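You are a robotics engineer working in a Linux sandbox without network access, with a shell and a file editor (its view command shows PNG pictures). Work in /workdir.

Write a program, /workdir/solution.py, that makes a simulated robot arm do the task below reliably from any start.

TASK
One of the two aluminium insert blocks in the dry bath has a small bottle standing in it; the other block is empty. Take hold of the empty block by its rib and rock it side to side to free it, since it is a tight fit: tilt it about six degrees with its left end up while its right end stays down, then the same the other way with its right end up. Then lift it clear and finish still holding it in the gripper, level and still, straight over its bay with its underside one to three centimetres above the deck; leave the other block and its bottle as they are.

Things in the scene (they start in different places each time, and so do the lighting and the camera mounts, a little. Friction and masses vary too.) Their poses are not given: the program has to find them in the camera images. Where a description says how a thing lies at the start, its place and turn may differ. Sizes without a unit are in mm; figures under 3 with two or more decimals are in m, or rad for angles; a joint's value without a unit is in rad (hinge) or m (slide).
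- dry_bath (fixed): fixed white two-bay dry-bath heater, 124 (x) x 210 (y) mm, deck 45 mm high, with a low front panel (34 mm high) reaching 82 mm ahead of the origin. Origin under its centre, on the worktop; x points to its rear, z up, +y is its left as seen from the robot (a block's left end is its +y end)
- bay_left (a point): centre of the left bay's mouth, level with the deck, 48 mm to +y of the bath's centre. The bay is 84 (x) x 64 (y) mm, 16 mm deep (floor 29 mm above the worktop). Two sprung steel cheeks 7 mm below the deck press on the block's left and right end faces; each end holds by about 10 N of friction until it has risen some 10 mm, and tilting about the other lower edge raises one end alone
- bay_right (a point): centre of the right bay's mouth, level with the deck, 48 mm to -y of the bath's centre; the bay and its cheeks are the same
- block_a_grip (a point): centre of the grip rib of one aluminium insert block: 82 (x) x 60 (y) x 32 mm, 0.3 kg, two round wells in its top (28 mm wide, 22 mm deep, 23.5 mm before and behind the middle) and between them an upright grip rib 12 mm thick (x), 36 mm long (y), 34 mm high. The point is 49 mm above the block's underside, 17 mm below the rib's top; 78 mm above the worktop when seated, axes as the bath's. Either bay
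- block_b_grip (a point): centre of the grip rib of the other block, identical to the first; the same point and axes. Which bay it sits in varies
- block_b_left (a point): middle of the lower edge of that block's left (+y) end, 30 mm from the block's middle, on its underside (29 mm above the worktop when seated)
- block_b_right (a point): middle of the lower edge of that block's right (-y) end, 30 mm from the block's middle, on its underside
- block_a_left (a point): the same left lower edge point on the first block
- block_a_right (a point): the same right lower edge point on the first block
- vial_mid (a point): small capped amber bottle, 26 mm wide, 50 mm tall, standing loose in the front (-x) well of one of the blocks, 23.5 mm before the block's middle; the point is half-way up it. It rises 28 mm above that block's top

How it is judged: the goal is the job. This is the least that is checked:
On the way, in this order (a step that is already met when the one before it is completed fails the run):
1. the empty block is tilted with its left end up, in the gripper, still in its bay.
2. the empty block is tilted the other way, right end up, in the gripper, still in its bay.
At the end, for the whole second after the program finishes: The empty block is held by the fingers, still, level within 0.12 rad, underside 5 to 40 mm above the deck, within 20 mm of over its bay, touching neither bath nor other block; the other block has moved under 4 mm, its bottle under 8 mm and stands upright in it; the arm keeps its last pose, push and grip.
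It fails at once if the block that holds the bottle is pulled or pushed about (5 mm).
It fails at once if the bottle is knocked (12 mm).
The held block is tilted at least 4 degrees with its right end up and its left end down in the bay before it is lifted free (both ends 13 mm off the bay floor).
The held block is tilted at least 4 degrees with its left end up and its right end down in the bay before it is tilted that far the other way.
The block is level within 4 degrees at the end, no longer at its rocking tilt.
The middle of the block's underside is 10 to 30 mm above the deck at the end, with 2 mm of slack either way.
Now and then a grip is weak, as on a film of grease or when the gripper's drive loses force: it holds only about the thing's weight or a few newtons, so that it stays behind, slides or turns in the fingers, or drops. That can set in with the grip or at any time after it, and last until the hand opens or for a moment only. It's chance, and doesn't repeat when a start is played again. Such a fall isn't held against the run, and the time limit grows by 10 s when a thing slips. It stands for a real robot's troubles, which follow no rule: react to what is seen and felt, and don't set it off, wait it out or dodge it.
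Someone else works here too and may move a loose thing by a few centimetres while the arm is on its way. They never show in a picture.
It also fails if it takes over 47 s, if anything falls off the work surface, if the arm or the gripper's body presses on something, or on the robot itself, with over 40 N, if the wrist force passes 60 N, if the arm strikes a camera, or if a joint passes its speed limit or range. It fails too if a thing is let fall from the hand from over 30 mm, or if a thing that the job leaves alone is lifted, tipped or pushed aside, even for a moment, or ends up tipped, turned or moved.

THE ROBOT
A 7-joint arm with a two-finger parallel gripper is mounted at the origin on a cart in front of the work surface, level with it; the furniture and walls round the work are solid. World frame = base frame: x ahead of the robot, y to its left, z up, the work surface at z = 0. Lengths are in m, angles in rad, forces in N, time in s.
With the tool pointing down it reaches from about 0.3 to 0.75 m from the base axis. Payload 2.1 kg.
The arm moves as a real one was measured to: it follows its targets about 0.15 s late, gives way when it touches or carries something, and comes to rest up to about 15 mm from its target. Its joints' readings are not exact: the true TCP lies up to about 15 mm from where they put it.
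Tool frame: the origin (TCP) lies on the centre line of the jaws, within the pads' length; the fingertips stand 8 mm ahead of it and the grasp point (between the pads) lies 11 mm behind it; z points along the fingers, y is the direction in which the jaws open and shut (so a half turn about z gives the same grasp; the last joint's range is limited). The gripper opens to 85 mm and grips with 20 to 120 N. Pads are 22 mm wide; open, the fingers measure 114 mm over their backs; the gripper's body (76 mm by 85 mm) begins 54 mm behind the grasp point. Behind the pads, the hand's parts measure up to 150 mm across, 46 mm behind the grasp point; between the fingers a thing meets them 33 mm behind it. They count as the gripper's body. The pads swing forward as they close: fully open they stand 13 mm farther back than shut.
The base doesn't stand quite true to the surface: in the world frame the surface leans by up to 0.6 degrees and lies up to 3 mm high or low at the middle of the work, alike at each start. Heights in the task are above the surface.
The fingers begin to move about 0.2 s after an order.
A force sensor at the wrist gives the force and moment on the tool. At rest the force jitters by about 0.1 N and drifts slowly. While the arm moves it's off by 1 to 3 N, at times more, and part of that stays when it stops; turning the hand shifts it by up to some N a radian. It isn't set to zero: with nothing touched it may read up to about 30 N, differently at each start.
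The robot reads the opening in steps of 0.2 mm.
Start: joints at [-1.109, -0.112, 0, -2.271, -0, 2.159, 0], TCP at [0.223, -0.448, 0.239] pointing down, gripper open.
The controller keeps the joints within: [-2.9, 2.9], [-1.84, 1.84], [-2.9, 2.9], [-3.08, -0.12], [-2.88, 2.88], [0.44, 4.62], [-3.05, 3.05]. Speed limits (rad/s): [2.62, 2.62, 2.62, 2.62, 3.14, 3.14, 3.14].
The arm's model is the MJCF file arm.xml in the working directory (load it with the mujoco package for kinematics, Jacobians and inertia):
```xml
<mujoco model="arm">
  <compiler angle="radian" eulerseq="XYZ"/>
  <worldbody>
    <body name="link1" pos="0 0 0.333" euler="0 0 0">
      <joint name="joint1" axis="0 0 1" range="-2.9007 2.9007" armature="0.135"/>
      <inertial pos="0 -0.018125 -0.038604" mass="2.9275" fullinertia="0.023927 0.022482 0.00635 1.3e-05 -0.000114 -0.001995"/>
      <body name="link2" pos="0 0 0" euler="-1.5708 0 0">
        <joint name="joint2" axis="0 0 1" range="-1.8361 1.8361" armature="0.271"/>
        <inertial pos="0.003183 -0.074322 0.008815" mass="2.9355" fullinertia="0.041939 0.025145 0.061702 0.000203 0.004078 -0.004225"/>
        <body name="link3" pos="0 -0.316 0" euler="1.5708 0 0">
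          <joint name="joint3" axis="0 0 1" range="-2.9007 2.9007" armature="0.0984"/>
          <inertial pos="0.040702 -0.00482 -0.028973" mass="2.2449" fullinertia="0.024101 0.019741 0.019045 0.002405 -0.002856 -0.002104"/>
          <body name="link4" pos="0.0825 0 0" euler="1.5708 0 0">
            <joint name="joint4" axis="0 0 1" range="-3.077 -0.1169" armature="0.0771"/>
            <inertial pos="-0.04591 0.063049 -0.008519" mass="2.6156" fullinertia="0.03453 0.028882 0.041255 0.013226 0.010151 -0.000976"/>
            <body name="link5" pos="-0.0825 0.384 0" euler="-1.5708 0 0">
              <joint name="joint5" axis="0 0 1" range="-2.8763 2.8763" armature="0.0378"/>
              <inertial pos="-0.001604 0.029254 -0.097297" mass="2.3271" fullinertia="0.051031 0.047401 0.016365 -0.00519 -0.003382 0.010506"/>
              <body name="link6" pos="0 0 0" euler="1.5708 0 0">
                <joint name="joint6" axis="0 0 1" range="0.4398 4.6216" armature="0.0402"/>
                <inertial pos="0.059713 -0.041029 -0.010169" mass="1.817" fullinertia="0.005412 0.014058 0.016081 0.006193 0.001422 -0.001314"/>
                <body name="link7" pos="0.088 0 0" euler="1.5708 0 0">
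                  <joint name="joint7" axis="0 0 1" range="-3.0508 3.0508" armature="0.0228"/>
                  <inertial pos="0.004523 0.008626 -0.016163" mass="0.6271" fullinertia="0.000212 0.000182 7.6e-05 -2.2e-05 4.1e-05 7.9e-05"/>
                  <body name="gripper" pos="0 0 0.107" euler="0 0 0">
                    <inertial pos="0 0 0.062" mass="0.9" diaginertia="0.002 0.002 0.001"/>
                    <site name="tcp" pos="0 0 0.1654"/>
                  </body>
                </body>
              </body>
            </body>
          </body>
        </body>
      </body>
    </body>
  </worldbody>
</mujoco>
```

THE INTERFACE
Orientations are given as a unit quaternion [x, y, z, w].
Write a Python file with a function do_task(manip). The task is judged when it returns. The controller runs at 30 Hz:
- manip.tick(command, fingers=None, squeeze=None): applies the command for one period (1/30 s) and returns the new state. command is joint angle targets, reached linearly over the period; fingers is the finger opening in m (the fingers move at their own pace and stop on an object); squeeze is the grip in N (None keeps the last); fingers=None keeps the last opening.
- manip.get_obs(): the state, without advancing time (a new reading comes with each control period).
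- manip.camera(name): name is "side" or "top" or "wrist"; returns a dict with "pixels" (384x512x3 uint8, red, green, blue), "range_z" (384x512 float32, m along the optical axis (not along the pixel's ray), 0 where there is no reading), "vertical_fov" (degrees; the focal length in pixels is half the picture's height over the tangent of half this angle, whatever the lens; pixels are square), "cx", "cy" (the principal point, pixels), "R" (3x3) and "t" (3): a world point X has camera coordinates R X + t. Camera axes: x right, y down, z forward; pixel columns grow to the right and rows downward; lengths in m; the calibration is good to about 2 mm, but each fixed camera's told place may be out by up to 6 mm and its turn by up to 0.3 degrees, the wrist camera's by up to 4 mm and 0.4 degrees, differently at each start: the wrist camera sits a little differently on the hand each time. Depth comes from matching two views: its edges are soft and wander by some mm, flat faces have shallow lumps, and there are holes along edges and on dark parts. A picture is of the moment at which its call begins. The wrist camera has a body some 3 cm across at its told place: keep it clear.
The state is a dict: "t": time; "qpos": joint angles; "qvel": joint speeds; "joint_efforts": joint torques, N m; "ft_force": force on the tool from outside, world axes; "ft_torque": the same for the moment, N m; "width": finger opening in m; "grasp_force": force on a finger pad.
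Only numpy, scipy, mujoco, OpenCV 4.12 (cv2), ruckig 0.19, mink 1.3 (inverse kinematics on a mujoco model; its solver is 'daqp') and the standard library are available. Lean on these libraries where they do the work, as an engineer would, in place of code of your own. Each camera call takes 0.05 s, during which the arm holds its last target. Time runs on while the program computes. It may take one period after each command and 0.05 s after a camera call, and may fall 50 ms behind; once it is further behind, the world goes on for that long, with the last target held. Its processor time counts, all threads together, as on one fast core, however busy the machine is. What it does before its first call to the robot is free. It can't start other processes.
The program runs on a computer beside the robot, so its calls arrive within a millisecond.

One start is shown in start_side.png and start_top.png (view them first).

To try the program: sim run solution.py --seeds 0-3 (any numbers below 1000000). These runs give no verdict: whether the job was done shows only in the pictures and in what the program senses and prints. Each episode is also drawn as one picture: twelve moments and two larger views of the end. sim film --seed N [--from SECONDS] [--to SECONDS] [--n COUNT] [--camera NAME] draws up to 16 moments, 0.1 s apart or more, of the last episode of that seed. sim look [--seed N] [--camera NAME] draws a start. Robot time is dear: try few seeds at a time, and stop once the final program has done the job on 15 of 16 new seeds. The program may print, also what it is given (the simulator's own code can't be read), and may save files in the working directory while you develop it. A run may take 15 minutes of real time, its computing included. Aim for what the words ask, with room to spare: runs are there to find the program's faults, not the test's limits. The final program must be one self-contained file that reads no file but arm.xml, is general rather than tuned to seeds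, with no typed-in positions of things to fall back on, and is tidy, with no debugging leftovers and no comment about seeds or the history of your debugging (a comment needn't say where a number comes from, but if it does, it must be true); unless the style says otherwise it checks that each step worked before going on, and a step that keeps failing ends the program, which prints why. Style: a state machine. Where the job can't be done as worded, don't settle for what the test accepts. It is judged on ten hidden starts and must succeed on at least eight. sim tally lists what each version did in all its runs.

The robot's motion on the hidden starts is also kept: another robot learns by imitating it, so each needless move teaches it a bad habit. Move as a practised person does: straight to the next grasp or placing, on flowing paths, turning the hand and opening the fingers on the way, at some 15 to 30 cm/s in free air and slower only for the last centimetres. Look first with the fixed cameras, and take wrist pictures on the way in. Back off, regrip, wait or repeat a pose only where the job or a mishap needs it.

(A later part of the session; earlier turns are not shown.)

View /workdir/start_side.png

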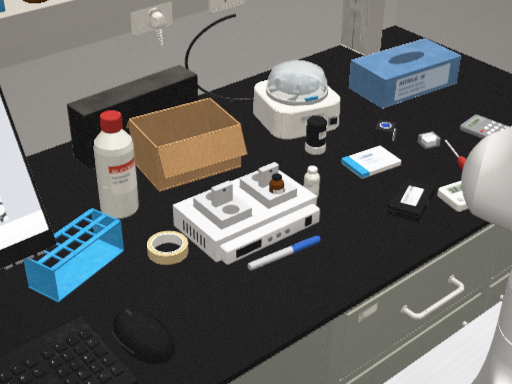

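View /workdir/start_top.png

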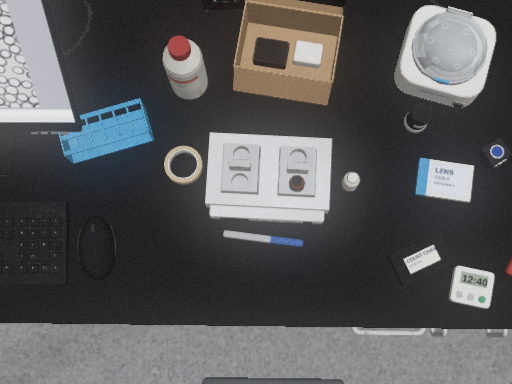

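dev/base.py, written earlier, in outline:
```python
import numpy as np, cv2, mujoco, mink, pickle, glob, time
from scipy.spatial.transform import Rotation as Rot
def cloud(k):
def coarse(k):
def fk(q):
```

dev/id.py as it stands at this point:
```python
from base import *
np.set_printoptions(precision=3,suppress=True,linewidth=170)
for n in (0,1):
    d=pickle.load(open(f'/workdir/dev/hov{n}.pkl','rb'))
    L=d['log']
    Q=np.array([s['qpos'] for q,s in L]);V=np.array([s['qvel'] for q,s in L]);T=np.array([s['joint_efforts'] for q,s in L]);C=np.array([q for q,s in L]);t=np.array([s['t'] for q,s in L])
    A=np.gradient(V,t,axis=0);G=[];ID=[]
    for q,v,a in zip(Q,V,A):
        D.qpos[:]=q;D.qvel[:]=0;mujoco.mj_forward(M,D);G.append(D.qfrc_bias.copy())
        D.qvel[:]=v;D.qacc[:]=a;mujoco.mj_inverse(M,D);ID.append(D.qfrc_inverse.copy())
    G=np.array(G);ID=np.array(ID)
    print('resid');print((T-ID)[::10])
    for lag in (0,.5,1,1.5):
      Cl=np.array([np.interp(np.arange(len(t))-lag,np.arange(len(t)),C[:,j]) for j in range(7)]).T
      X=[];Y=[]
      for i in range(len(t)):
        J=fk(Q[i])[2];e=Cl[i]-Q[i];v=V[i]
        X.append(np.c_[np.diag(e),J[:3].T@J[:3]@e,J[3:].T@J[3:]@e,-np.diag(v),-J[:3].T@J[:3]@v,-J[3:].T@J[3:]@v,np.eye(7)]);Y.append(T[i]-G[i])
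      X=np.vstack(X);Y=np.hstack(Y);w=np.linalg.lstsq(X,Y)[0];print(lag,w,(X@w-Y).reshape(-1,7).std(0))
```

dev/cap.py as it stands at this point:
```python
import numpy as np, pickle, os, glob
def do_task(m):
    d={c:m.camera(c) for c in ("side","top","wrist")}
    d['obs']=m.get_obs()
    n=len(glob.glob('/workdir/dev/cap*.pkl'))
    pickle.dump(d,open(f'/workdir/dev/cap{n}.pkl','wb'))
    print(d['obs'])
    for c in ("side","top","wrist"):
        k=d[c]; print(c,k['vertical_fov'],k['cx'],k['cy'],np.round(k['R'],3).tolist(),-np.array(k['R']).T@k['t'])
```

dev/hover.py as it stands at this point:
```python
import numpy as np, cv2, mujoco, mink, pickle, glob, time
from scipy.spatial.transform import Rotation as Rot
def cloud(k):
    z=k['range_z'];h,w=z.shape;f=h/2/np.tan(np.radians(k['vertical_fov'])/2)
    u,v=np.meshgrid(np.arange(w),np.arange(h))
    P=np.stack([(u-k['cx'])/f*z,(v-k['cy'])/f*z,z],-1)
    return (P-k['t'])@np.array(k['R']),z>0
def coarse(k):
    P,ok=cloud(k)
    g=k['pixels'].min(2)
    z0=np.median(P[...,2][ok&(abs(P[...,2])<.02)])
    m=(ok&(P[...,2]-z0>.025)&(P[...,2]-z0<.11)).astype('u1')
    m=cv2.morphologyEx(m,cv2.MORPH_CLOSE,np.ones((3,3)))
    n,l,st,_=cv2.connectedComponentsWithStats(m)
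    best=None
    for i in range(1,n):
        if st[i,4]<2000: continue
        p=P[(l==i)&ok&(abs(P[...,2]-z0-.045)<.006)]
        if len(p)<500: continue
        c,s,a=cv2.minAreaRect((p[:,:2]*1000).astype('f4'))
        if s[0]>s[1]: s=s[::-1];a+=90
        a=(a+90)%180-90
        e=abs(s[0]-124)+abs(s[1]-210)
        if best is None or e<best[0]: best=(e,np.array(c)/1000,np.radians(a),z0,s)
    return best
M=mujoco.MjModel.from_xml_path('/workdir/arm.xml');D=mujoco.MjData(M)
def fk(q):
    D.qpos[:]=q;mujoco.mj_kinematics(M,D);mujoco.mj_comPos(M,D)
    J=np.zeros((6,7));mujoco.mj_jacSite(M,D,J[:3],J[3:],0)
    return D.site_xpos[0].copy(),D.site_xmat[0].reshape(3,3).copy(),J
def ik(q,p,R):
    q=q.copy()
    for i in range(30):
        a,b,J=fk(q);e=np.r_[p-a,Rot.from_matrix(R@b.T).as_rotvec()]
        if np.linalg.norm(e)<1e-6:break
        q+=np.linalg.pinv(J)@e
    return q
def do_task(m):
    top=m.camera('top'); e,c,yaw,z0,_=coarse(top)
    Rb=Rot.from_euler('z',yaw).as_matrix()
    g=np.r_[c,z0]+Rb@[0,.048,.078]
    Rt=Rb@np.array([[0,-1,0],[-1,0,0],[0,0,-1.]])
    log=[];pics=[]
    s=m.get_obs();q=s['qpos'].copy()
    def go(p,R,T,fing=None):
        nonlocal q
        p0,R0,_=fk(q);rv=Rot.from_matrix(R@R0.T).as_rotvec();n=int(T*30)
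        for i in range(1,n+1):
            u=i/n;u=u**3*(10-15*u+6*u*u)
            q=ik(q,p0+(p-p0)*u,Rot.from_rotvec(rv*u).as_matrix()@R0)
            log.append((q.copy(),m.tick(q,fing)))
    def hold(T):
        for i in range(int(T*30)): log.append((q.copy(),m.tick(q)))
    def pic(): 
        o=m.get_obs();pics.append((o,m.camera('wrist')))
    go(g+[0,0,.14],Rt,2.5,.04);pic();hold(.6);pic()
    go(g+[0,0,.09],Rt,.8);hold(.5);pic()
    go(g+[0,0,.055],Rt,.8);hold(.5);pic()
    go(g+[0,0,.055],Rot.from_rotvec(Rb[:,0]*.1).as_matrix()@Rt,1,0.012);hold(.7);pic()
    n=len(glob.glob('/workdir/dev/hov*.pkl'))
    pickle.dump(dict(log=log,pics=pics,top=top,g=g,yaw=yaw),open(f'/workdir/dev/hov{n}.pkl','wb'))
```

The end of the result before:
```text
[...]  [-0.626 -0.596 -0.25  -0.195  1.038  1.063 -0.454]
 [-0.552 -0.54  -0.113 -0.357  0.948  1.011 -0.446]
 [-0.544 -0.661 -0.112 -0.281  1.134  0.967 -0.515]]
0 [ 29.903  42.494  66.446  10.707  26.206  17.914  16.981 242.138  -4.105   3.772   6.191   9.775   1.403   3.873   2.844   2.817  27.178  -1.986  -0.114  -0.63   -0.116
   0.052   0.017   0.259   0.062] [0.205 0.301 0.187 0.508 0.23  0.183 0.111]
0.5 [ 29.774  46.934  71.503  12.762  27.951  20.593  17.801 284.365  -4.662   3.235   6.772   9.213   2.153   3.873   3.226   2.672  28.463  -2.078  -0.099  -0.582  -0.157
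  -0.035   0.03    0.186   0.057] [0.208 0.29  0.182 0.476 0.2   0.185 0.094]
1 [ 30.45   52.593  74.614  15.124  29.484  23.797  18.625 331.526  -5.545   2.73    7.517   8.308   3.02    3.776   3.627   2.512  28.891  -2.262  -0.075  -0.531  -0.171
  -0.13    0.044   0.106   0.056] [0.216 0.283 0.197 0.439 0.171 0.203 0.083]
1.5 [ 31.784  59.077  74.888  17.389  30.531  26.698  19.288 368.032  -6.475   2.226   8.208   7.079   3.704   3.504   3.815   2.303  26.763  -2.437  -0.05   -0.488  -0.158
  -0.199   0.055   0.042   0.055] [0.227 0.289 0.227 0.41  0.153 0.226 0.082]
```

```bash
cd /workdir; cat > dev/id.py <<'E'
from base import *
np.set_printoptions(precision=3,suppress=True,linewidth=190)
for off in (0,.1,.1654):
  for lag in (0,1,1.5,2,2.5):
    X=[];Y=[]
    for n in (0,1):
      d=pickle.load(open(f'/workdir/dev/hov{n}.pkl','rb'))
      L=d['log']
      Q=np.array([s['qpos'] for q,s in L]);V=np.array([s['qvel'] for q,s in L]);T=np.array([s['joint_efforts'] for q,s in L]);C=np.array([q for q,s in L]);t=np.array([s['t'] for q,s in L])
      G=[]
      for q,v in zip(Q,V):
        D.qpos[:]=q;D.qvel[:]=v;mujoco.mj_forward(M,D);G.append(D.qfrc_bias.copy())
      Cl=np.array([np.interp(np.arange(len(t))-lag,np.arange(len(t)),C[:,j]) for j in range(7)]).T
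      for i in range(len(t)):
        p,R,J=fk(Q[i]);e=Cl[i]-Q[i];v=V[i]
        J[:3]+=np.cross(J[3:].T,-off*R[:,2]).T
        X.append(np.c_[np.diag(e),J[:3].T@J[:3]@e,J[3:].T@J[3:]@e,-np.diag(v),-J[:3].T@J[:3]@v,-J[3:].T@J[3:]@v,J[2]]);Y.append(T[i]-G[i])
    X=np.vstack(X);Y=np.hstack(Y);w=np.linalg.lstsq(X,Y)[0];print(off,lag,w.round(1),(X@w-Y).reshape(-1,7).std(0))
E
python dev/id.py
```

```text
0 0 [ 53.6  50.2  49.1  16.   25.9  30.8  20.5 201.5  -9.7   7.8   8.5   7.8   3.5   3.5   4.5   3.3  20.2  -3.5   1.3] [0.262 0.341 0.328 0.46  0.255 0.224 0.139]
0 1 [ 56.   65.4  50.3  21.2  29.7  34.8  22.6 255.2 -12.4   6.5  10.6   6.5   5.    3.6   4.8   2.9  18.8  -4.    1.1] [0.288 0.323 0.343 0.415 0.211 0.224 0.135]
0 1.5 [ 56.9  74.3  50.3  23.2  31.   36.6  23.3 276.  -13.6   5.7  11.5   5.7   5.4   3.4   4.7   2.6  16.2  -4.1   1.1] [0.312 0.328 0.362 0.404 0.198 0.232 0.142]
0 2 [ 57.8  84.5  49.9  24.   32.   38.3  23.8 293.3 -14.7   4.8  12.4   4.9   5.5   3.1   4.6   2.3  12.6  -4.2   1. ] [0.348 0.35  0.393 0.405 0.191 0.243 0.153]
0 2.5 [ 58.5  93.5  49.5  23.3  32.4  39.5  23.9 303.1 -15.2   3.9  12.8   4.1   5.3   2.7   4.2   1.9   8.1  -4.1   0.9] [0.38  0.39  0.419 0.42  0.19  0.251 0.161]
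0.1 0 [ 47.1  38.8  49.3  16.3  27.1  29.3  16.9 298.5  -2.3   8.1   6.9   8.3   3.5   3.6   4.    2.7  30.7  -1.6   1.1] [0.232 0.291 0.281 0.381 0.241 0.18  0.116]
0.1 1 [ 47.1  48.3  52.8  20.4  31.2  32.4  17.8 420.5  -2.9   6.7   8.5   7.1   4.9   3.7   4.2   2.3  33.4  -1.6   0.8] [0.208 0.246 0.24  0.283 0.179 0.159 0.094]
0.1 1.5 [ 47.   54.7  53.9  21.6  32.7  33.7  18.1 478.7  -3.2   5.9   9.4   6.4   5.4   3.4   4.2   2.   31.5  -1.6   0.6] [0.209 0.234 0.233 0.245 0.154 0.174 0.093]
0.1 2 [ 46.9  62.9  54.7  21.1  33.8  35.   18.3 538.8  -3.5   4.9  10.4   5.5   5.5   3.1   4.    1.8  27.9  -1.7   0.5] [0.224 0.235 0.243 0.231 0.136 0.205 0.099]
0.1 2.5 [ 46.7  71.4  55.1  18.9  34.3  35.9  18.4 579.7  -3.7   4.   11.2   4.6   5.2   2.6   3.7   1.5  21.3  -1.7   0.3] [0.244 0.259 0.263 0.256 0.133 0.231 0.106]
0.1654 0 [ 41.8  28.7  50.6  20.3  27.   26.5  14.  350.3   3.6   7.9   5.5   8.7   4.    3.4   2.9   2.3  36.   -0.1   1.1] [0.222 0.246 0.277 0.338 0.228 0.191 0.107]
0.1654 1 [ 39.5  31.2  55.9  25.9  31.3  27.8  13.6 513.8   5.9   6.6   6.4   7.7   5.5   3.5   2.8   1.8  40.8   0.5   0.7] [0.176 0.177 0.218 0.208 0.153 0.112 0.071]
0.1654 1.5 [ 38.2  33.7  58.1  27.6  32.8  28.   13.1 596.8   7.1   5.9   7.    7.    6.    3.3   2.6   1.5  39.3   0.7   0.4] [0.162 0.15  0.195 0.15  0.119 0.078 0.061]
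0.1654 2 [ 36.7  37.7  60.2  27.3  34.   28.2  12.6 687.1   8.4   5.1   7.9   6.1   6.1   3.    2.3   1.2  35.7   0.9   0.2] [0.163 0.137 0.183 0.142 0.091 0.064 0.057]
0.1654 2.5 [ 35.5  43.1  61.4  24.8  34.5  28.3  12.1 749.6   9.3   4.3   8.7   5.1   5.6   2.5   1.9   1.   27.8   0.9   0. ] [0.175 0.153 0.191 0.2   0.086 0.076 0.06 ]
```

```bash
cd /workdir; cat > dev/id.py <<'E'
from base import *
from scipy.signal import lfilter
np.set_printoptions(precision=3,suppress=True,linewidth=190)
DATA=[]
for n in (0,1):
      d=pickle.load(open(f'/workdir/dev/hov{n}.pkl','rb'))
      L=d['log']
      Q=np.array([s['qpos'] for q,s in L]);V=np.array([s['qvel'] for q,s in L]);T=np.array([s['joint_efforts'] for q,s in L]);C=np.array([q for q,s in L]);t=np.array([s['t'] for q,s in L])
      G=[];Js=[]
      for q,v in zip(Q,V):
        D.qpos[:]=q;D.qvel[:]=v;mujoco.mj_forward(M,D);G.append(D.qfrc_bias.copy());Js.append(fk(q))
      DATA.append((Q,V,T,C,t,G,Js))
res=[]
for off in (-.02,0,.1,.1654,.2):
  for lag in (0,.02,.04,.06,.08):
   for tau in (.001,.02,.04,.06,.08):
    X=[];Y=[]
    for Q,V,T,C,t,G,Js in DATA:
      tt=np.arange(0,t[-1]+.01,.001)
      tk=np.ravel(np.c_[t-1/30+1e-6,t]);ck=np.stack([np.vstack([C[:1],C[:-1]]),C],1).reshape(-1,7)
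      c=np.array([np.interp(tt-lag,tk,ck[:,j]) for j in range(7)]).T
      a=np.exp(-.001/tau);c=lfilter([1-a],[1,-a],c-c[0],axis=0)+c[0]
      Cl=c[np.round(t*1000).astype(int)]
      for i in range(len(t)):
        p,R,J=Js[i];J=J.copy();e=Cl[i]-Q[i];v=V[i]
        J[:3]+=np.cross(J[3:].T,-off*R[:,2]).T
        X.append(np.c_[np.diag(e),J[:3].T@J[:3]@e,J[3:].T@J[3:]@e,-np.diag(v),-J[:3].T@J[:3]@v,-J[3:].T@J[3:]@v,J[2]]);Y.append(T[i]-G[i])
    X=np.vstack(X);Y=np.hstack(Y);w=np.linalg.lstsq(X,Y)[0];r=(X@w-Y);res.append((r.std(),off,lag,tau,w.round(1),r.reshape(-1,7).std(0)))
for r in sorted(res,key=lambda r:r[0])[:8]:print(*r)
import matplotlib
E
python dev/id.py
```

```text
0.16179947966623864 0.1654 0.06 0.001 [ 37.2  36.   59.4  27.7  33.6  28.1  12.8 653.6   7.9   5.4   7.6   6.5   6.1   3.1   2.4   1.3  37.3   0.8   0.3] [0.16  0.139 0.186 0.135 0.1   0.065 0.058]
0.16286261480852807 0.1654 0.04 0.04 [ 36.4  41.5  60.4  27.   34.2  28.3  12.5 696.7   8.6   4.7   8.2   5.4   5.7   2.5   2.    1.   27.6   0.9   0.2] [0.158 0.145 0.184 0.162 0.09  0.065 0.057]
0.16324051338305096 0.1654 0.04 0.02 [ 37.5  35.8  59.   27.9  33.4  28.1  12.9 637.2   7.7   5.5   7.4   6.5   6.    3.1   2.4   1.3  36.7   0.8   0.3] [0.159 0.141 0.189 0.136 0.104 0.068 0.058]
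0.16423768109560755 0.1654 0.02 0.06 [ 37.3  41.8  59.2  28.8  33.9  28.4  12.8 643.7   7.8   5.    7.9   5.4   5.6   2.4   1.9   1.   24.6   0.9   0.3] [0.153 0.149 0.196 0.149 0.101 0.066 0.056]
0.16714444211524984 0.1654 0.06 0.02 [ 35.9  41.7  61.   25.9  34.4  28.3  12.3 728.3   9.1   4.5   8.5   5.4   5.7   2.6   2.    1.   29.4   0.9   0.1] [0.168 0.146 0.186 0.178 0.086 0.07  0.058]
0.16741474737109807 0.1654 0.02 0.04 [ 38.   36.1  58.3  28.3  33.2  28.1  13.  607.6   7.3   5.6   7.3   6.5   5.9   3.    2.4   1.3  34.5   0.7   0.4] [0.159 0.148 0.197 0.144 0.112 0.074 0.058]
0.17009597344454047 0.1654 0.08 0.001 [ 35.7  42.2  61.2  25.4  34.5  28.3  12.2 739.3   9.2   4.4   8.6   5.3   5.7   2.6   2.    1.   29.2   0.9   0.1] [0.172 0.149 0.189 0.188 0.085 0.073 0.059]
0.17045187686251848 0.2 0.06 0.001 [ 34.1  26.3  61.7  34.8  32.5  23.8  10.6 651.2  12.6   5.4   6.5   6.8   6.6   2.8   1.2   1.1  35.8   1.7   0.3] [0.201 0.119 0.222 0.128 0.101 0.165 0.054]
Traceback (most recent call last):
  File "/workdir/dev/id.py", line 30, in <module>
    import matplotlib
ModuleNotFoundError: No module named 'matplotlib'
```

```bash
cd /workdir; cat > solution.py <<'E'
"""Rock the empty insert block of a dry bath free and hold it over its bay.

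States: locate -> reach -> grip -> rock_left -> rock_right -> lift -> verify.
A block that slips leads through release, reach and grip back to the step that was under way.

Poses are 4x4 matrices. A block's frame has its origin in the middle of its underside and the
bath's axes; the bay's frame is that of a block seated in it.
"""
import os
from collections import deque
from dataclasses import dataclass

import cv2
import mink
import mujoco
import numpy as np
from ruckig import InputParameter, Ruckig, Trajectory
from scipy.optimize import least_squares
from scipy.spatial.transform import Rotation

PERIOD = 1 / 30

# Sizes of the things (m) and their loads (N).
DECK_HALF = (0.062, 0.105)
DECK_HEIGHT = 0.045
PANEL_REACH, PANEL_HEIGHT = 0.082, 0.034
BAY_OFFSET, BAY_DEPTH = 0.048, 0.016
BLOCK_HALF = np.array([0.041, 0.030, 0.016])
BLOCK_TOP = 0.032
RIB_HALF = np.array([0.006, 0.018, 0.017])
RIB_TOP = 0.066
WELL_OFFSET, WELL_RADIUS, WELL_DEPTH = 0.0235, 0.014, 0.022
BLOCK_WEIGHT = 3.0
CHEEK_FRICTION, CHEEK_REACH = 10.0, 0.010

# The job.
ROCK_ANGLE = np.radians(6.0)
FINAL_RISE = BAY_DEPTH + 0.020
GRASP_HEIGHT = BLOCK_TOP + 0.015    # TCP over the underside: the fingertips clear the top by 7 mm
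OPENING = 0.038
SQUEEZE = 120.0
MAX_GRIPS = 5
FORCE_LIMIT = 48.0


class Abort(Exception):
    """The job cannot go on; the message says why."""


class Slipped(Exception):
    """The block is no longer held as it was gripped."""


# ---------------------------------------------------------------------------- poses

def pose(position=(0, 0, 0), rotvec=(0, 0, 0)):
    T = np.eye(4)
    T[:3, :3] = Rotation.from_rotvec(rotvec).as_matrix()
    T[:3, 3] = position
    return T


def difference(target, T):
    """Shift and turn, in the parent's axes, that take T to target."""
    turn = Rotation.from_matrix(target[:3, :3] @ T[:3, :3].T).as_rotvec()
    return np.r_[target[:3, 3] - T[:3, 3], turn]


def displaced(T, change):
    """The inverse of difference()."""
    out = pose(T[:3, 3] + change[:3], change[3:])
    out[:3, :3] = out[:3, :3] @ T[:3, :3]
    return out


def local(T, points):
    return (points - T[:3, 3]) @ T[:3, :3]


def in_bay(left, right):
    """A block's pose in its bay when its left and right lower edges are raised by so much."""
    tilt = np.arcsin((left - right) / (2 * BLOCK_HALF[1]))
    # The cheeks keep the block centred at their own height.
    sideways = np.sin(tilt) * max(CHEEK_REACH - (left + right) / 2, 0.0)
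    return pose((0, sideways, (left + right) / 2), (tilt, 0, 0))


def edge_heights(block):
    """Heights of the left and right lower edges of a block whose pose in the bay is given."""
    return block[2, 3] + np.array([1, -1]) * BLOCK_HALF[1] * block[2, 1]


# The hand on the rib, in the block's frame: jaws across the rib, camera over the left end.
GRASP = np.array([[0, -1, 0, 0], [-1, 0, 0, 0], [0, 0, -1, GRASP_HEIGHT], [0, 0, 0, 1.0]])


# ---------------------------------------------------------------------------- vision

def point_cloud(picture, keep=None, stride=2):
    """World points of the pixels that have a depth reading."""
    depth = picture["range_z"]
    focal = depth.shape[0] / 2 / np.tan(np.radians(picture["vertical_fov"]) / 2)
    valid = depth > 0 if keep is None else (depth > 0) & keep
    rows, cols = (stride * index for index in np.nonzero(valid[::stride, ::stride]))
    z = depth[rows, cols]
    points = np.c_[(cols - picture["cx"]) * z / focal, (rows - picture["cy"]) * z / focal, z]
    return (points - picture["t"]) @ np.asarray(picture["R"])


def within(points, half_x, half_y):
    return (np.abs(points[:, 0]) < half_x) & (np.abs(points[:, 1]) < half_y)


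def thinned(points, count):
    return points[np.linspace(0, len(points) - 1, min(count, len(points))).astype(int)]


def bath_relief(x, y):
    """Height of the bath with both blocks seated, in its own frame."""
    height = np.zeros_like(x)
    over_base = np.abs(y) < DECK_HALF[1]
    from_bay = np.abs(np.abs(y) - BAY_OFFSET)
    floor = DECK_HEIGHT - BAY_DEPTH
    height[over_base & (x > -PANEL_REACH) & (x < 0)] = PANEL_HEIGHT
    height[over_base & (np.abs(x) < DECK_HALF[0])] = DECK_HEIGHT
    height[(np.abs(x) < BLOCK_HALF[0]) & (from_bay < BLOCK_HALF[1])] = floor + BLOCK_TOP
    height[np.hypot(x - WELL_OFFSET, from_bay) < WELL_RADIUS] = floor + BLOCK_TOP - WELL_DEPTH
    height[(np.abs(x) < RIB_HALF[0]) & (from_bay < RIB_HALF[1])] = floor + RIB_TOP
    return height


def match_bath(points, centre, span, yaws, ground, cell=0.004):
    """The bath's pose, within span of centre, whose relief best matches the points; and its
    rms misfit."""
    radius = int(0.15 / cell)
    half = (np.asarray(span) / cell).astype(int) + radius
    shape = 2 * half + 1
    index = np.rint((points[:, :2] - centre) / cell).astype(int) + half
    inside = ((index >= 0) & (index < shape)).all(axis=1)
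    flat = np.ravel_multi_index(index[inside].T, shape)
    heights = np.clip(points[inside, 2] - ground, 0, 0.1)
    count = np.bincount(flat, minlength=shape.prod()).reshape(shape)
    total = np.bincount(flat, heights, minlength=shape.prod()).reshape(shape)
    relief, seen = total / np.maximum(count, 1), count > 0

    def correlate(image, template):
        return cv2.matchTemplate(image.astype(np.float32), template.astype(np.float32), cv2.TM_CCORR)

    u, v = np.mgrid[-radius:radius + 1, -radius:radius + 1] * cell
    best = None
    for yaw in yaws:
        x, y = u * np.cos(yaw) + v * np.sin(yaw), v * np.cos(yaw) - u * np.sin(yaw)
        model = bath_relief(x, y)
        area = (x > -PANEL_REACH - 0.012) & (x < DECK_HALF[0] + 0.012) & (np.abs(y) < DECK_HALF[1] + 0.012)
        covered = correlate(seen, area)
        squares = correlate(relief ** 2, area) - 2 * correlate(relief, model) + correlate(seen, model ** 2)
        cost = np.where(covered > 0.25 * area.sum(), squares / np.maximum(covered, 1), np.inf)
        at = np.unravel_index(np.argmin(cost), cost.shape)
        if best is None or cost[at] < best[0]:
            best = cost[at], centre + (np.array(at) + radius - half) * cell, yaw
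    cost, place, yaw = best
    return pose((*place, ground), (0, 0, yaw)), np.sqrt(cost)


def bay_from_bath(side):
    """The left (+1) or right (-1) bay in the bath's frame."""
    return pose((0, side * BAY_OFFSET, DECK_HEIGHT - BAY_DEPTH))


def front_well_fill(points, block):
    """How far what is seen in a block's front well stands over the block's top (nan if unseen)."""
    p = local(block, points)
    z = p[(np.hypot(p[:, 0] + WELL_OFFSET, p[:, 1]) < 0.010) & (p[:, 2] < RIB_TOP + 0.01), 2]
    return np.median(z) - BLOCK_TOP if len(z) >= 5 else np.nan


def block_distance(p):
    """Signed distance to a block's surface from points in its frame."""
    def solid(outward):
        return np.linalg.norm(np.maximum(outward, 0), axis=1) + np.minimum(outward.max(axis=1), 0)

    body = solid(np.abs(p - (0, 0, BLOCK_HALF[2])) - BLOCK_HALF)
    rib = solid(np.abs(p - (0, 0, RIB_TOP - RIB_HALF[2])) - RIB_HALF)
    well = np.maximum(np.hypot(np.abs(p[:, 0]) - WELL_OFFSET, p[:, 1]) - WELL_RADIUS,
                      BLOCK_TOP - WELL_DEPTH - p[:, 2])
    return np.minimum(np.maximum(body, -well), rib)


def fit_block(points, guess):
    """The block pose that puts the points on its surface, and the share that it does put there."""
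    def residual(change):
        return block_distance(local(displaced(guess, change), points))

    def jacobian(change):
        T = displaced(guess, change)
        p = local(T, points)
        here = block_distance(p)
        normal = np.stack([block_distance(p + 1e-4 * axis) - here for axis in np.eye(3)], axis=1)
        normal = normal @ T[:3, :3].T / 1e-4
        return -np.c_[normal, np.cross(points - T[:3, 3], normal)]

    change = np.zeros(6)
    for loss, scale in (("soft_l1", 0.003), ("cauchy", 0.001)):
        fit = least_squares(residual, change, jacobian, loss=loss, f_scale=scale,
                            x_scale=[0.003] * 3 + [0.05] * 3, max_nfev=8, ftol=1e-3)
        change = fit.x
    return displaced(guess, change), np.mean(np.abs(fit.fun) < 0.002)


def fit_deck(points, bay):
    """The bay's pose with its height and lean taken from the deck round it (None if unseen)."""
    p = local(bay, points)
    p = p[within(p, DECK_HALF[0] - 0.005, 0.052) & ~within(p, BLOCK_HALF[0] + 0.006, BLOCK_HALF[1] + 0.007)]
    terms, z = np.c_[p[:, :2], np.ones(len(p))], p[:, 2] - BAY_DEPTH
    plane = np.array([0, 0, np.median(z) if len(z) else 0])
    for band in (0.005, 0.002, 0.001):
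        near = np.abs(terms @ plane - z) < band
        if near.sum() < 100:
            return None
        plane = np.linalg.lstsq(terms[near], z[near], rcond=None)[0]
    return bay @ pose((0, 0, plane[2]), (plane[1], -plane[0], 0))


def wrist_cloud(picture, hand):
    """The wrist camera's points without the gripper, which is dark or just behind the fingertips."""
    grey = cv2.cvtColor(picture["pixels"], cv2.COLOR_RGB2GRAY)
    dark = (grey < 0.25 * np.percentile(grey[::4, ::4], 97)).astype(np.uint8)
    points = point_cloud(picture, cv2.dilate(dark, np.ones((7, 7), np.uint8)) == 0)
    p = local(hand, points)
    return points[~((p[:, 2] < 0.009) & (np.abs(p[:, 0]) < 0.016) | (p[:, 2] < -0.03))]


@dataclass
class View:
    """What one wrist picture shows."""
    bay: np.ndarray
    block: np.ndarray
    hand: np.ndarray

    @property
    def block_in_bay(self):
        return np.linalg.inv(self.bay) @ self.block

    @property
    def hand_on_block(self):
        return np.linalg.inv(self.block) @ self.hand


def find_block(points, bay, hand):
    """The block in or over the given bay, or None if it cannot be made out."""
    bay = fit_deck(points, bay)
    if bay is None:
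        return None
    p = local(bay, points)
    near = within(p, BLOCK_HALF[0] + 0.014, BLOCK_HALF[1] + 0.02) & (p[:, 2] > BAY_DEPTH + 0.004)
    if near.sum() < 300:
        return None
    guess = bay @ pose((0, 0, np.median(p[near, 2]) - BLOCK_TOP))
    block, share = fit_block(thinned(points[near], 1500), guess)
    return View(bay, block, hand) if share > 0.8 else None


# ---------------------------------------------------------------------------- motion

class Profile:
    """Jerk-limited motion towards a target that may change on the way."""

    def __init__(self, start, speed, acceleration):
        count = len(start)
        self.planner, self.trajectory, self.input = Ruckig(count), Trajectory(count), InputParameter(count)
        self.input.current_position = list(start)
        self.input.max_velocity = list(speed)
        self.input.max_acceleration = list(acceleration)
        self.input.max_jerk = [8 * a for a in acceleration]
        self.position = np.array(start, float)
        self.arrived = False

    def step(self, target, dt):
        state = self.input
        state.target_position = list(target)
        self.planner.calculate(state, self.trajectory)
        self.arrived = self.trajectory.duration <= dt
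        state.current_position, state.current_velocity, state.current_acceleration = (
            self.trajectory.at_time(min(dt, self.trajectory.duration)))
        self.position = np.array(state.current_position)
        return self.position


class Swoop:
    """A curve that crosses over to the goal, turning the hand, and comes down along its fingers."""

    def __init__(self, start, goal):
        change = difference(goal, start)
        down = goal[:3, 2] * (change[:3] @ goal[:3, 2])
        s = np.linspace(0, 1, 400)[:, None]
        self.start = start
        self.changes = (1 - (1 - s) ** 3) * np.r_[change[:3] - down, change[3:]] + s ** 3 * np.r_[down, 0, 0, 0]
        steps = np.linalg.norm(np.diff(self.changes, axis=0) * ([1] * 3 + [0.15] * 3), axis=1)
        self.distances = np.r_[0, np.cumsum(steps)]
        self.length = self.distances[-1]

    def at(self, distance):
        return displaced(self.start, np.array([np.interp(distance, self.distances, c) for c in self.changes.T]))


class Arm:
    """Pose servo round the arm's soft joint controller."""

    # The controller acts as springs and dampers at the joints and at the flange, after a delay.
    # These figures and the joint friction were identified from the joint torques in free motion.
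    JOINT_STIFFNESS = np.diag([37.0, 36, 59, 28, 34, 28, 13])
    JOINT_DAMPING = np.diag([5.4, 7.6, 6.5, 6.1, 3.1, 2.4, 1.3])
    FLANGE_STIFFNESS = np.diag([650.0] * 3 + [8] * 3)
    FLANGE_DAMPING = np.diag([37.0] * 3 + [0.8] * 3)
    FRICTION = np.array([0.55, 1.0, 0.55, 0.95, 0.72, 0.52, 0.5])
    DELAY = 0.06

    GAIN, INTEGRAL_GAIN = 0.4, 3.0
    INTEGRAL_LIMIT = np.array([0.015] * 3 + [0.08] * 3)

    def __init__(self, manip):
        self.model = mujoco.MjModel.from_xml_path(self.model_path())
        self.measured = mink.Configuration(self.model)
        self.planned = mink.Configuration(self.model)
        self.reach_task = mink.FrameTask("tcp", "site", position_cost=1.0, orientation_cost=0.5)
        self.posture_task = mink.PostureTask(self.model, cost=[0, 0, 0.01, 0, 0, 0, 0])
        self.limits = [mink.ConfigurationLimit(self.model, min_distance_from_limits=0.1)]

        self.manip = manip
        self.state = manip.get_obs()
        self.posture_task.set_target(self.state["qpos"])
        self.integral = np.zeros(6)
        self.force_zero = np.array(self.state["ft_force"])
        self.forces = deque([self.force_zero], maxlen=4)
        self.fingers = None
        self.pause = 0.0
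        self.restart()

    @staticmethod
    def model_path():
        beside = os.path.join(os.path.dirname(os.path.abspath(globals().get("__file__", "."))), "arm.xml")
        return beside if os.path.exists(beside) else "arm.xml"

    @staticmethod
    def tcp(configuration):
        return configuration.get_transform_frame_to_world("tcp", "site").as_matrix()

    def restart(self):
        """Plan on from where the arm is."""
        q = np.array(self.state["qpos"])
        self.measured.update(q)
        self.planned.update(q)
        self.hand = self.target = self.tcp(self.measured)
        self.history = deque([(self.state["t"], q)], maxlen=6)
        self.velocity = np.zeros(7)
        self.error = np.zeros(6)

    @property
    def time(self):
        return self.state["t"]

    @property
    def dt(self):
        """The time from the last command's end to the next one's."""
        return PERIOD + self.pause

    @property
    def force(self):
        return np.mean(self.forces, axis=0) - self.force_zero

    def tare(self):
        self.force_zero = np.mean(self.forces, axis=0)

    def picture(self, camera):
        self.pause = 0.05
        return self.manip.camera(camera)

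    def solve(self, target):
        self.reach_task.set_target(mink.SE3.from_matrix(target))
        for _ in range(2):
            step = mink.solve_ik(self.planned, [self.reach_task, self.posture_task], 1.0, "daqp",
                                 damping=1e-6, limits=self.limits)
            self.planned.integrate_inplace(step, 1.0)
        return self.planned.q

    def jacobian(self, point):
        J = np.zeros((6, 7))
        mujoco.mj_jac(self.model, self.planned.data, J[:3], J[3:], point, self.model.body("gripper").id)
        return J

    def step(self, target, wrench=np.zeros(6), integrate=np.ones(6)):
        """One period towards the target pose. The wrench (world axes, at the TCP) is what the
        hand is expected to exert; integrate picks the world axes whose error is integrated."""
        dt, data = self.dt, self.planned.data
        q = self.solve(target)
        velocity = (q - self.history[-1][1]) / dt
        acceleration = (velocity - self.velocity) / dt
        J, flange = self.jacobian(target[:3, 3]), self.jacobian(data.body("gripper").xpos)
        stiffness = self.JOINT_STIFFNESS + flange.T @ self.FLANGE_STIFFNESS @ flange
        damping = self.JOINT_DAMPING + flange.T @ self.FLANGE_DAMPING @ flange
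        inertial = np.zeros(7)
        mujoco.mj_crb(self.model, data)
        mujoco.mj_mulM(self.model, data, inertial, acceleration)

        self.integral = np.clip(self.integral + self.INTEGRAL_GAIN * PERIOD * integrate * self.error,
                                -self.INTEGRAL_LIMIT, self.INTEGRAL_LIMIT)
        inverse = np.linalg.pinv(J)
        friction = self.FRICTION * np.tanh((velocity + 2.0 * inverse @ (integrate * self.error)) / 0.02)
        torque = inertial + damping @ velocity + friction + J.T @ wrench
        command = q + np.linalg.solve(stiffness, torque) + inverse @ (self.GAIN * self.error + self.integral)
        self.state = self.manip.tick(np.clip(command, *self.model.jnt_range.T), self.fingers, SQUEEZE)

        self.pause, self.target, self.velocity = 0.0, target, velocity
        self.history.append((self.time, q))
        self.forces.append(np.array(self.state["ft_force"]))
        times, path = zip(*self.history)
        due = [np.interp(self.time - self.DELAY, times, joint) for joint in np.transpose(path)]
        self.measured.update(np.array(self.state["qpos"]))
        self.hand = self.tcp(self.measured)
        self.error = J @ (due - self.measured.q)
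        if np.linalg.norm(self.force) > FORCE_LIMIT:
            raise Abort("the force on the wrist is too high")


# ---------------------------------------------------------------------------- the job

SEATED = np.array([1, 1, 0, 1, 1, 1.0])    # on the bay's floor, height is left to the contact


class Job:
    """Each state is a method that does one step, checks it and returns the next state."""

    def __init__(self, manip):
        self.arm = Arm(manip)
        self.bath = self.side = self.bay = self.view = None
        self.hold = None                    # the hand's pose on the block
        self.pending = self.rock_left       # the step to go on with after a grip
        self.grips = 0

    def run(self):
        state = self.locate
        while state is not None:
            print(f"{self.arm.time:5.2f} s  {state.__name__}")
            try:
                state = state()
            except Slipped as reason:
                print(f"{self.arm.time:5.2f} s  slip: {reason}")
                state = self.release

    # -- sensing

    def look(self):
        """Update the view from a wrist picture; False if the block was not made out."""
        points = wrist_cloud(self.arm.picture("wrist"), self.arm.hand)
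        view = find_block(points, self.bay, self.arm.hand)
        if view is not None:
            self.view, self.bay = view, view.bay
        return view is not None

    def survey(self):
        """Find the bay and its seated block afresh, relative to the hand."""
        picture = self.arm.picture("wrist")
        yaw = np.arctan2(self.bath[1, 0], self.bath[0, 0])
        scene = point_cloud(picture, stride=3)
        scene = scene[scene[:, 2] < self.arm.hand[2, 3] - 0.02]
        bath, _ = match_bath(scene, self.bath[:2, 3], (0.036, 0.036), [yaw], self.bath[2, 3])
        bay = bath @ bay_from_bath(self.side)
        if front_well_fill(scene, bay) > 0.005:
            raise Abort("the block taken for empty has something in its front well")
        view = find_block(wrist_cloud(picture, self.arm.hand), bay, self.arm.hand)
        if view is not None:
            seat = view.block_in_bay
            view.bay = view.bay @ pose((*seat[:2, 3], 0), (0, 0, np.arctan2(seat[1, 0], seat[0, 0])))
            self.view, self.bay = view, view.bay
        return view is not None

    def inspect(self, wrench=np.zeros(6), integrate=SEATED):
        """Look at the held block and return its pose in the bay."""
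        for _ in range(3):
            if self.look():
                break
            self.arm.step(self.arm.target, wrench, integrate)
        else:
            raise Slipped("the block is not to be seen in the hand")
        moved = difference(self.view.hand_on_block, self.hold)
        if np.linalg.norm(moved[:3]) > 0.005 or np.linalg.norm(moved[3:]) > np.radians(3):
            raise Slipped(f"the block moved {1000 * np.linalg.norm(moved[:3]):.1f} mm and "
                          f"{np.degrees(np.linalg.norm(moved[3:])):.1f} degrees in the fingers")
        return self.view.block_in_bay

    def felt_heights(self):
        """Heights of the held block's lower edges, going by the joints."""
        return edge_heights(np.linalg.inv(self.bay) @ self.arm.hand @ np.linalg.inv(self.hold))

    def pinching(self):
        state = self.arm.state
        return abs(state["width"] - 2 * RIB_HALF[0]) < 0.004 and state["grasp_force"] > 0.4 * SQUEEZE

    # -- moving the held block

    def wrench(self, lift, roll):
        return np.r_[lift * self.bay[:3, 2], roll * self.bay[:3, 0]]

    def carry(self, heights, wrench, integrate):
        self.arm.step(self.bay @ in_bay(*heights) @ self.hold, wrench, integrate)
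        if not self.pinching():
            raise Slipped("the fingers lost their pinch")

    def rock(self, side):
        """Seat the other end, then raise the left (+1) or right (-1) end to the rocking angle."""
        up, down = (0, 1) if side > 0 else (1, 0)
        heights = edge_heights(np.linalg.inv(self.bay) @ self.arm.target @ np.linalg.inv(self.hold))
        goal = 2 * BLOCK_HALF[1] * np.sin(ROCK_ANGLE)
        # One coordinate runs through both parts: below zero it is the other end's height.
        travel = Profile([-max(heights[down], 0.0)], [0.010], [0.04])
        begun = max(heights[up], 0.0)
        for _ in range(3):
            wrench, deadline = np.zeros(6), self.arm.time + 4.0
            while self.arm.time < deadline:
                x = travel.step([goal], self.arm.dt)[0]
                heights[down], heights[up] = max(-x, 0.0), max(x, min(begun, goal))
                felt = self.felt_heights()
                lowering = felt[down] > 0.001 and x < 0.002
                wrench += 0.5 * (self.wrench(-7.0 if lowering else 6.0, 0.45 * side) - wrench)
                self.carry(heights, wrench, SEATED)
                if travel.arrived and felt[up] - felt[down] > goal - 0.0004:
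                    break
            seen = edge_heights(self.inspect(wrench))
            tilt = np.arcsin((seen[up] - seen[down]) / (2 * BLOCK_HALF[1]))
            print(f"         tilt {np.degrees(tilt):.1f} degrees, lower end {1000 * seen[down]:.1f} mm up")
            if tilt > ROCK_ANGLE - np.radians(1) and seen[down] < 0.0015:
                return
            self.hold = self.view.hand_on_block
        raise Slipped("the block does not follow the hand")

    # -- states

    def locate(self):
        for _ in range(3):
            points = point_cloud(self.arm.picture("top"), stride=1)
            ground = np.median(points[np.abs(points[:, 2]) < 0.015, 2])
            bath, _ = match_bath(points[::3], np.array([0.53, 0.0]), (0.25, 0.4),
                                 np.radians(np.arange(-60, 61, 10)), ground, cell=0.008)
            yaws = np.arctan2(bath[1, 0], bath[0, 0]) + np.radians(np.arange(-8, 9, 2))
            self.bath, misfit = match_bath(points, bath[:2, 3], (0.02, 0.02), yaws, ground)
            fill = {side: front_well_fill(points, self.bath @ bay_from_bath(side)) for side in (1, -1)}
            self.side = min(fill, key=fill.get)
            if misfit < 0.014 and fill[-self.side] - fill[self.side] > 0.012:
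                self.bay = self.bath @ bay_from_bath(self.side)
                print(f"         the empty block is in the {'left' if self.side > 0 else 'right'} bay")
                return self.reach
        raise Abort("the top camera shows no bath with one empty block")

    def reach(self):
        """Swoop on to the rib; on the first way in, wrist pictures correct the aim."""
        arm = self.arm
        first = self.view is None
        goal = aim = (self.bay if first else self.view.block) @ GRASP
        path = Swoop(arm.target, goal)
        progress = Profile([0.0], [0.3], [0.7])
        correction = Profile(np.zeros(6), [0.08] * 3 + [0.3] * 3, [0.5] * 3 + [2.0] * 3)
        looks = [0.15, 0.10, 0.06] if first else []
        arm.fingers = OPENING
        while not (progress.arrived and correction.arrived):
            to_go = path.length - progress.position[0]
            if looks and to_go < looks[0]:
                looks.pop(0)
                if self.survey():
                    aim = self.view.block @ GRASP
                elif self.view is None and not looks:
                    raise Abort("the wrist camera does not show the block")
                arm.tare()
            progress.input.max_velocity = [0.3 if to_go > 0.19 else 0.15 if to_go > 0.04 else 0.06]
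            along = path.at(progress.step([path.length], arm.dt)[0])
            arm.step(displaced(along, correction.step(difference(aim, goal), arm.dt)))
            if to_go < 0.06 and arm.force[2] > 15.0:
                return self.back_off
        return self.grip

    def back_off(self):
        """The fingers came down on something: rise over the rib and aim again."""
        arm = self.arm
        arm.restart()
        start, rise = arm.target, Profile([0.0], [0.1], [0.5])
        while not rise.arrived:
            arm.step(start @ pose((0, 0, -rise.step([0.03], arm.dt)[0])))
        return self.release

    def grip(self):
        arm = self.arm
        arm.fingers = 0.0
        deadline = arm.time + 1.5
        while not self.pinching():
            touching = arm.state["width"] < 2 * RIB_HALF[0] + 0.010
            if not touching:
                arm.tare()
            arm.step(arm.target, integrate=np.full(6, 0.0 if touching else 1.0))
            if arm.time > deadline:
                raise Slipped("the fingers did not close firmly on the rib")
        if not self.look():
            raise Slipped("the block is not to be seen in the hand")
        self.hold = self.view.hand_on_block
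        off = difference(self.hold, GRASP)
        if abs(off[1]) > 0.008 or off[2] > 0.008:
            raise Slipped("the grip is off the middle of the rib")
        arm.restart()
        return self.pending

    def rock_left(self):
        self.rock(+1)
        self.pending = self.rock_right
        return self.pending

    def rock_right(self):
        self.rock(-1)
        self.pending = self.lift
        return self.pending

    def lift(self):
        """Draw the block up out of the cheeks, levelling it on the way."""
        arm = self.arm
        heights = edge_heights(np.linalg.inv(self.bay) @ arm.target @ np.linalg.inv(self.hold))
        rise = Profile([heights.min()], [0.02], [0.12])
        wrench = np.zeros(6)
        while not rise.arrived:
            felt = self.felt_heights()
            drag = CHEEK_FRICTION * np.clip((CHEEK_REACH - felt) / 0.004, 0, 1)
            wrench += 0.6 * (self.wrench(BLOCK_WEIGHT + drag.sum(), BLOCK_HALF[1] * (drag[0] - drag[1])) - wrench)
            rise.input.max_velocity = [0.02 if felt.min() < CHEEK_REACH else 0.05]
            self.carry(np.maximum(heights, rise.step([FINAL_RISE], arm.dt)[0]), wrench, np.ones(6))
        return self.verify

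    def verify(self):
        """See that the block hangs level and still at its height."""
        arm = self.arm
        weight = self.wrench(BLOCK_WEIGHT, 0.0)
        for _ in range(4):
            for _ in range(9):
                self.carry((FINAL_RISE, FINAL_RISE), weight, np.ones(6))
            off = difference(self.inspect(weight, np.ones(6)), pose((0, 0, FINAL_RISE)))
            print(f"         off by {np.round(1000 * off[:3], 1)} mm, {np.round(np.degrees(off[3:]), 1)} degrees")
            if np.abs(off[:3]).max() < 0.005 and np.linalg.norm(off[3:5]) < np.radians(2):
                return None
            self.hold = self.view.hand_on_block
        raise Abort("the block does not settle level over its bay")

    def release(self):
        arm = self.arm
        self.grips += 1
        if self.grips >= MAX_GRIPS:
            raise Abort(f"no firm grip in {MAX_GRIPS} tries")
        arm.restart()
        arm.fingers = OPENING
        for _ in range(14):
            arm.step(arm.target)
        if not self.look():
            raise Abort("the block is lost from sight")
        return self.reach


def do_task(manip):
    try:
        Job(manip).run()
        print("done: the block is held level over its bay")
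    except Abort as reason:
        print(f"gave up: {reason}")
E
cat > dev/t.py <<'E'
import sys;sys.path.insert(0,'/workdir')
from solution import *
import base,pickle,time,glob
np.set_printoptions(precision=2,suppress=True,linewidth=170)
def six(T): return np.r_[T[:3,3]*1000,np.degrees(Rotation.from_matrix(T[:3,:3]).as_rotvec())]
class A:
    def picture(s,c): return s.k
def job():
    j=Job.__new__(Job);j.arm=A();return j
for f in sorted(glob.glob('/workdir/dev/cap*.pkl'))+sorted(glob.glob('/workdir/dev/hov*.pkl')):
    d=pickle.load(open(f,'rb'));j=job();j.arm.k=d['top'];t=time.process_time();j.locate();t=time.process_time()-t
    P=point_cloud(d['top'],stride=1)
    print(f,six(j.bath),t,[front_well_fill(P,j.bath@bay_from_bath(s)) for s in (1,-1)],match_bath(P,j.bath[:2,3],(.01,.01),[np.radians(six(j.bath)[5])],j.bath[2,3])[1])
    for o,k in d.get('pics',[]):
        p,R,_=base.fk(o['qpos']);H=np.eye(4);H[:3,:3]=R;H[:3,3]=p;j.arm.hand=H;j.arm.k=k;t=time.process_time()
        try: ok=j.survey()
        except Abort as e: ok=False;print(e)
        print(ok,round(time.process_time()-t,3),*((six(j.view.bay),six(j.view.block_in_bay)) if ok else ()))
E
cd dev; python t.py
```

```text
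         the empty block is in the left bay
/workdir/dev/cap0.pkl [546.   -40.     0.08   0.     0.   -16.  ] 0.21314645499999996 [np.float64(-0.019645681983968565), np.float64(0.02311911301398986)] 0.009291967
         the empty block is in the left bay
/workdir/dev/cap1.pkl [574.   -20.     1.47   0.     0.     2.  ] 0.22231941599999994 [np.float64(-0.020991143592003256), np.float64(0.022779991653333546)] 0.009789323
         the empty block is in the left bay
/workdir/dev/cap2.pkl [534.    92.    -4.77   0.     0.    16.  ] 0.19433581300000013 [np.float64(-0.020715923050190196), np.float64(0.022165278504969438)] 0.009178231
         the empty block is in the left bay
/workdir/dev/cap3.pkl [550.   -12.     1.45   0.     0.   -14.  ] 0.21822862399999998 [np.float64(-0.019816679005747927), np.float64(0.02245121135198091)] 0.009137055
         the empty block is in the left bay
/workdir/dev/cap4.pkl [462.   108.    -3.61   0.     0.   -10.  ] 0.22249099800000005 [np.float64(-0.022661479436284188), np.float64(0.021465128825578675)] 0.009166648
         the empty block is in the left bay
/workdir/dev/cap5.pkl [546.     8.    -3.09   0.     0.   -14.  ] 0.2364329009999997 [np.float64(-0.021947324777024366), np.float64(0.02335396486365488)] 0.009214962
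         the empty block is in the right bay
/workdir/dev/hov0.pkl [542.    12.    -0.91   0.     0.     6.  ] 0.20886853000000016 [np.float64(0.017483618592200323), np.float64(-0.021681864492064107)] 0.009456582
True 0.08 [558.9  -38.17  39.9   -1.17  -1.9    5.61] [-0.   -0.   -0.04  0.07 -0.06  0.  ]
True 0.08 [558.63 -38.04  39.95  -1.2   -1.92   5.84] [ 0.   -0.   -0.14  0.21  0.01 -0.  ]
True 0.093 [557.87 -37.69  39.36  -1.14  -1.95   6.5 ] [ 0.   -0.   -0.11  0.08 -0.    0.  ]
True 0.081 [557.16 -37.45  38.77  -0.88  -1.84   6.08] [ 0.   -0.    0.15 -0.32 -0.06 -0.  ]
True 0.037 [556.28 -37.35  38.2   -0.34  -1.76   7.72] [ 0.    0.    0.21  0.31 -0.02  0.  ]
         the empty block is in the right bay
/workdir/dev/hov1.pkl [486.    -4.     0.22   0.     0.    -4.  ] 0.20268543300000008 [np.float64(0.02088922436234803), np.float64(-0.022692689928821133)] 0.009233822
True 0.08 [494.83 -57.66  40.42  -0.99  -1.76  -4.63] [-0.   -0.    0.    0.18 -0.01  0.  ]
True 0.079 [494.53 -57.62  40.39  -1.    -1.79  -4.63] [ 0.   -0.   -0.01  0.21  0.09 -0.  ]
True 0.079 [494.02 -56.85  39.8   -0.9   -1.75  -4.16] [ 0.    0.   -0.03 -0.03 -0.03 -0.  ]
True 0.079 [493.71 -56.15  39.33  -0.77  -1.81  -4.88] [ 0.    0.   -0.18  0.56  0.08 -0.  ]
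True 0.057 [492.44 -57.31  39.56  -1.27  -1.7   -5.66] [ 0.    0.   -0.72  1.09  0.57 -0.01]
```

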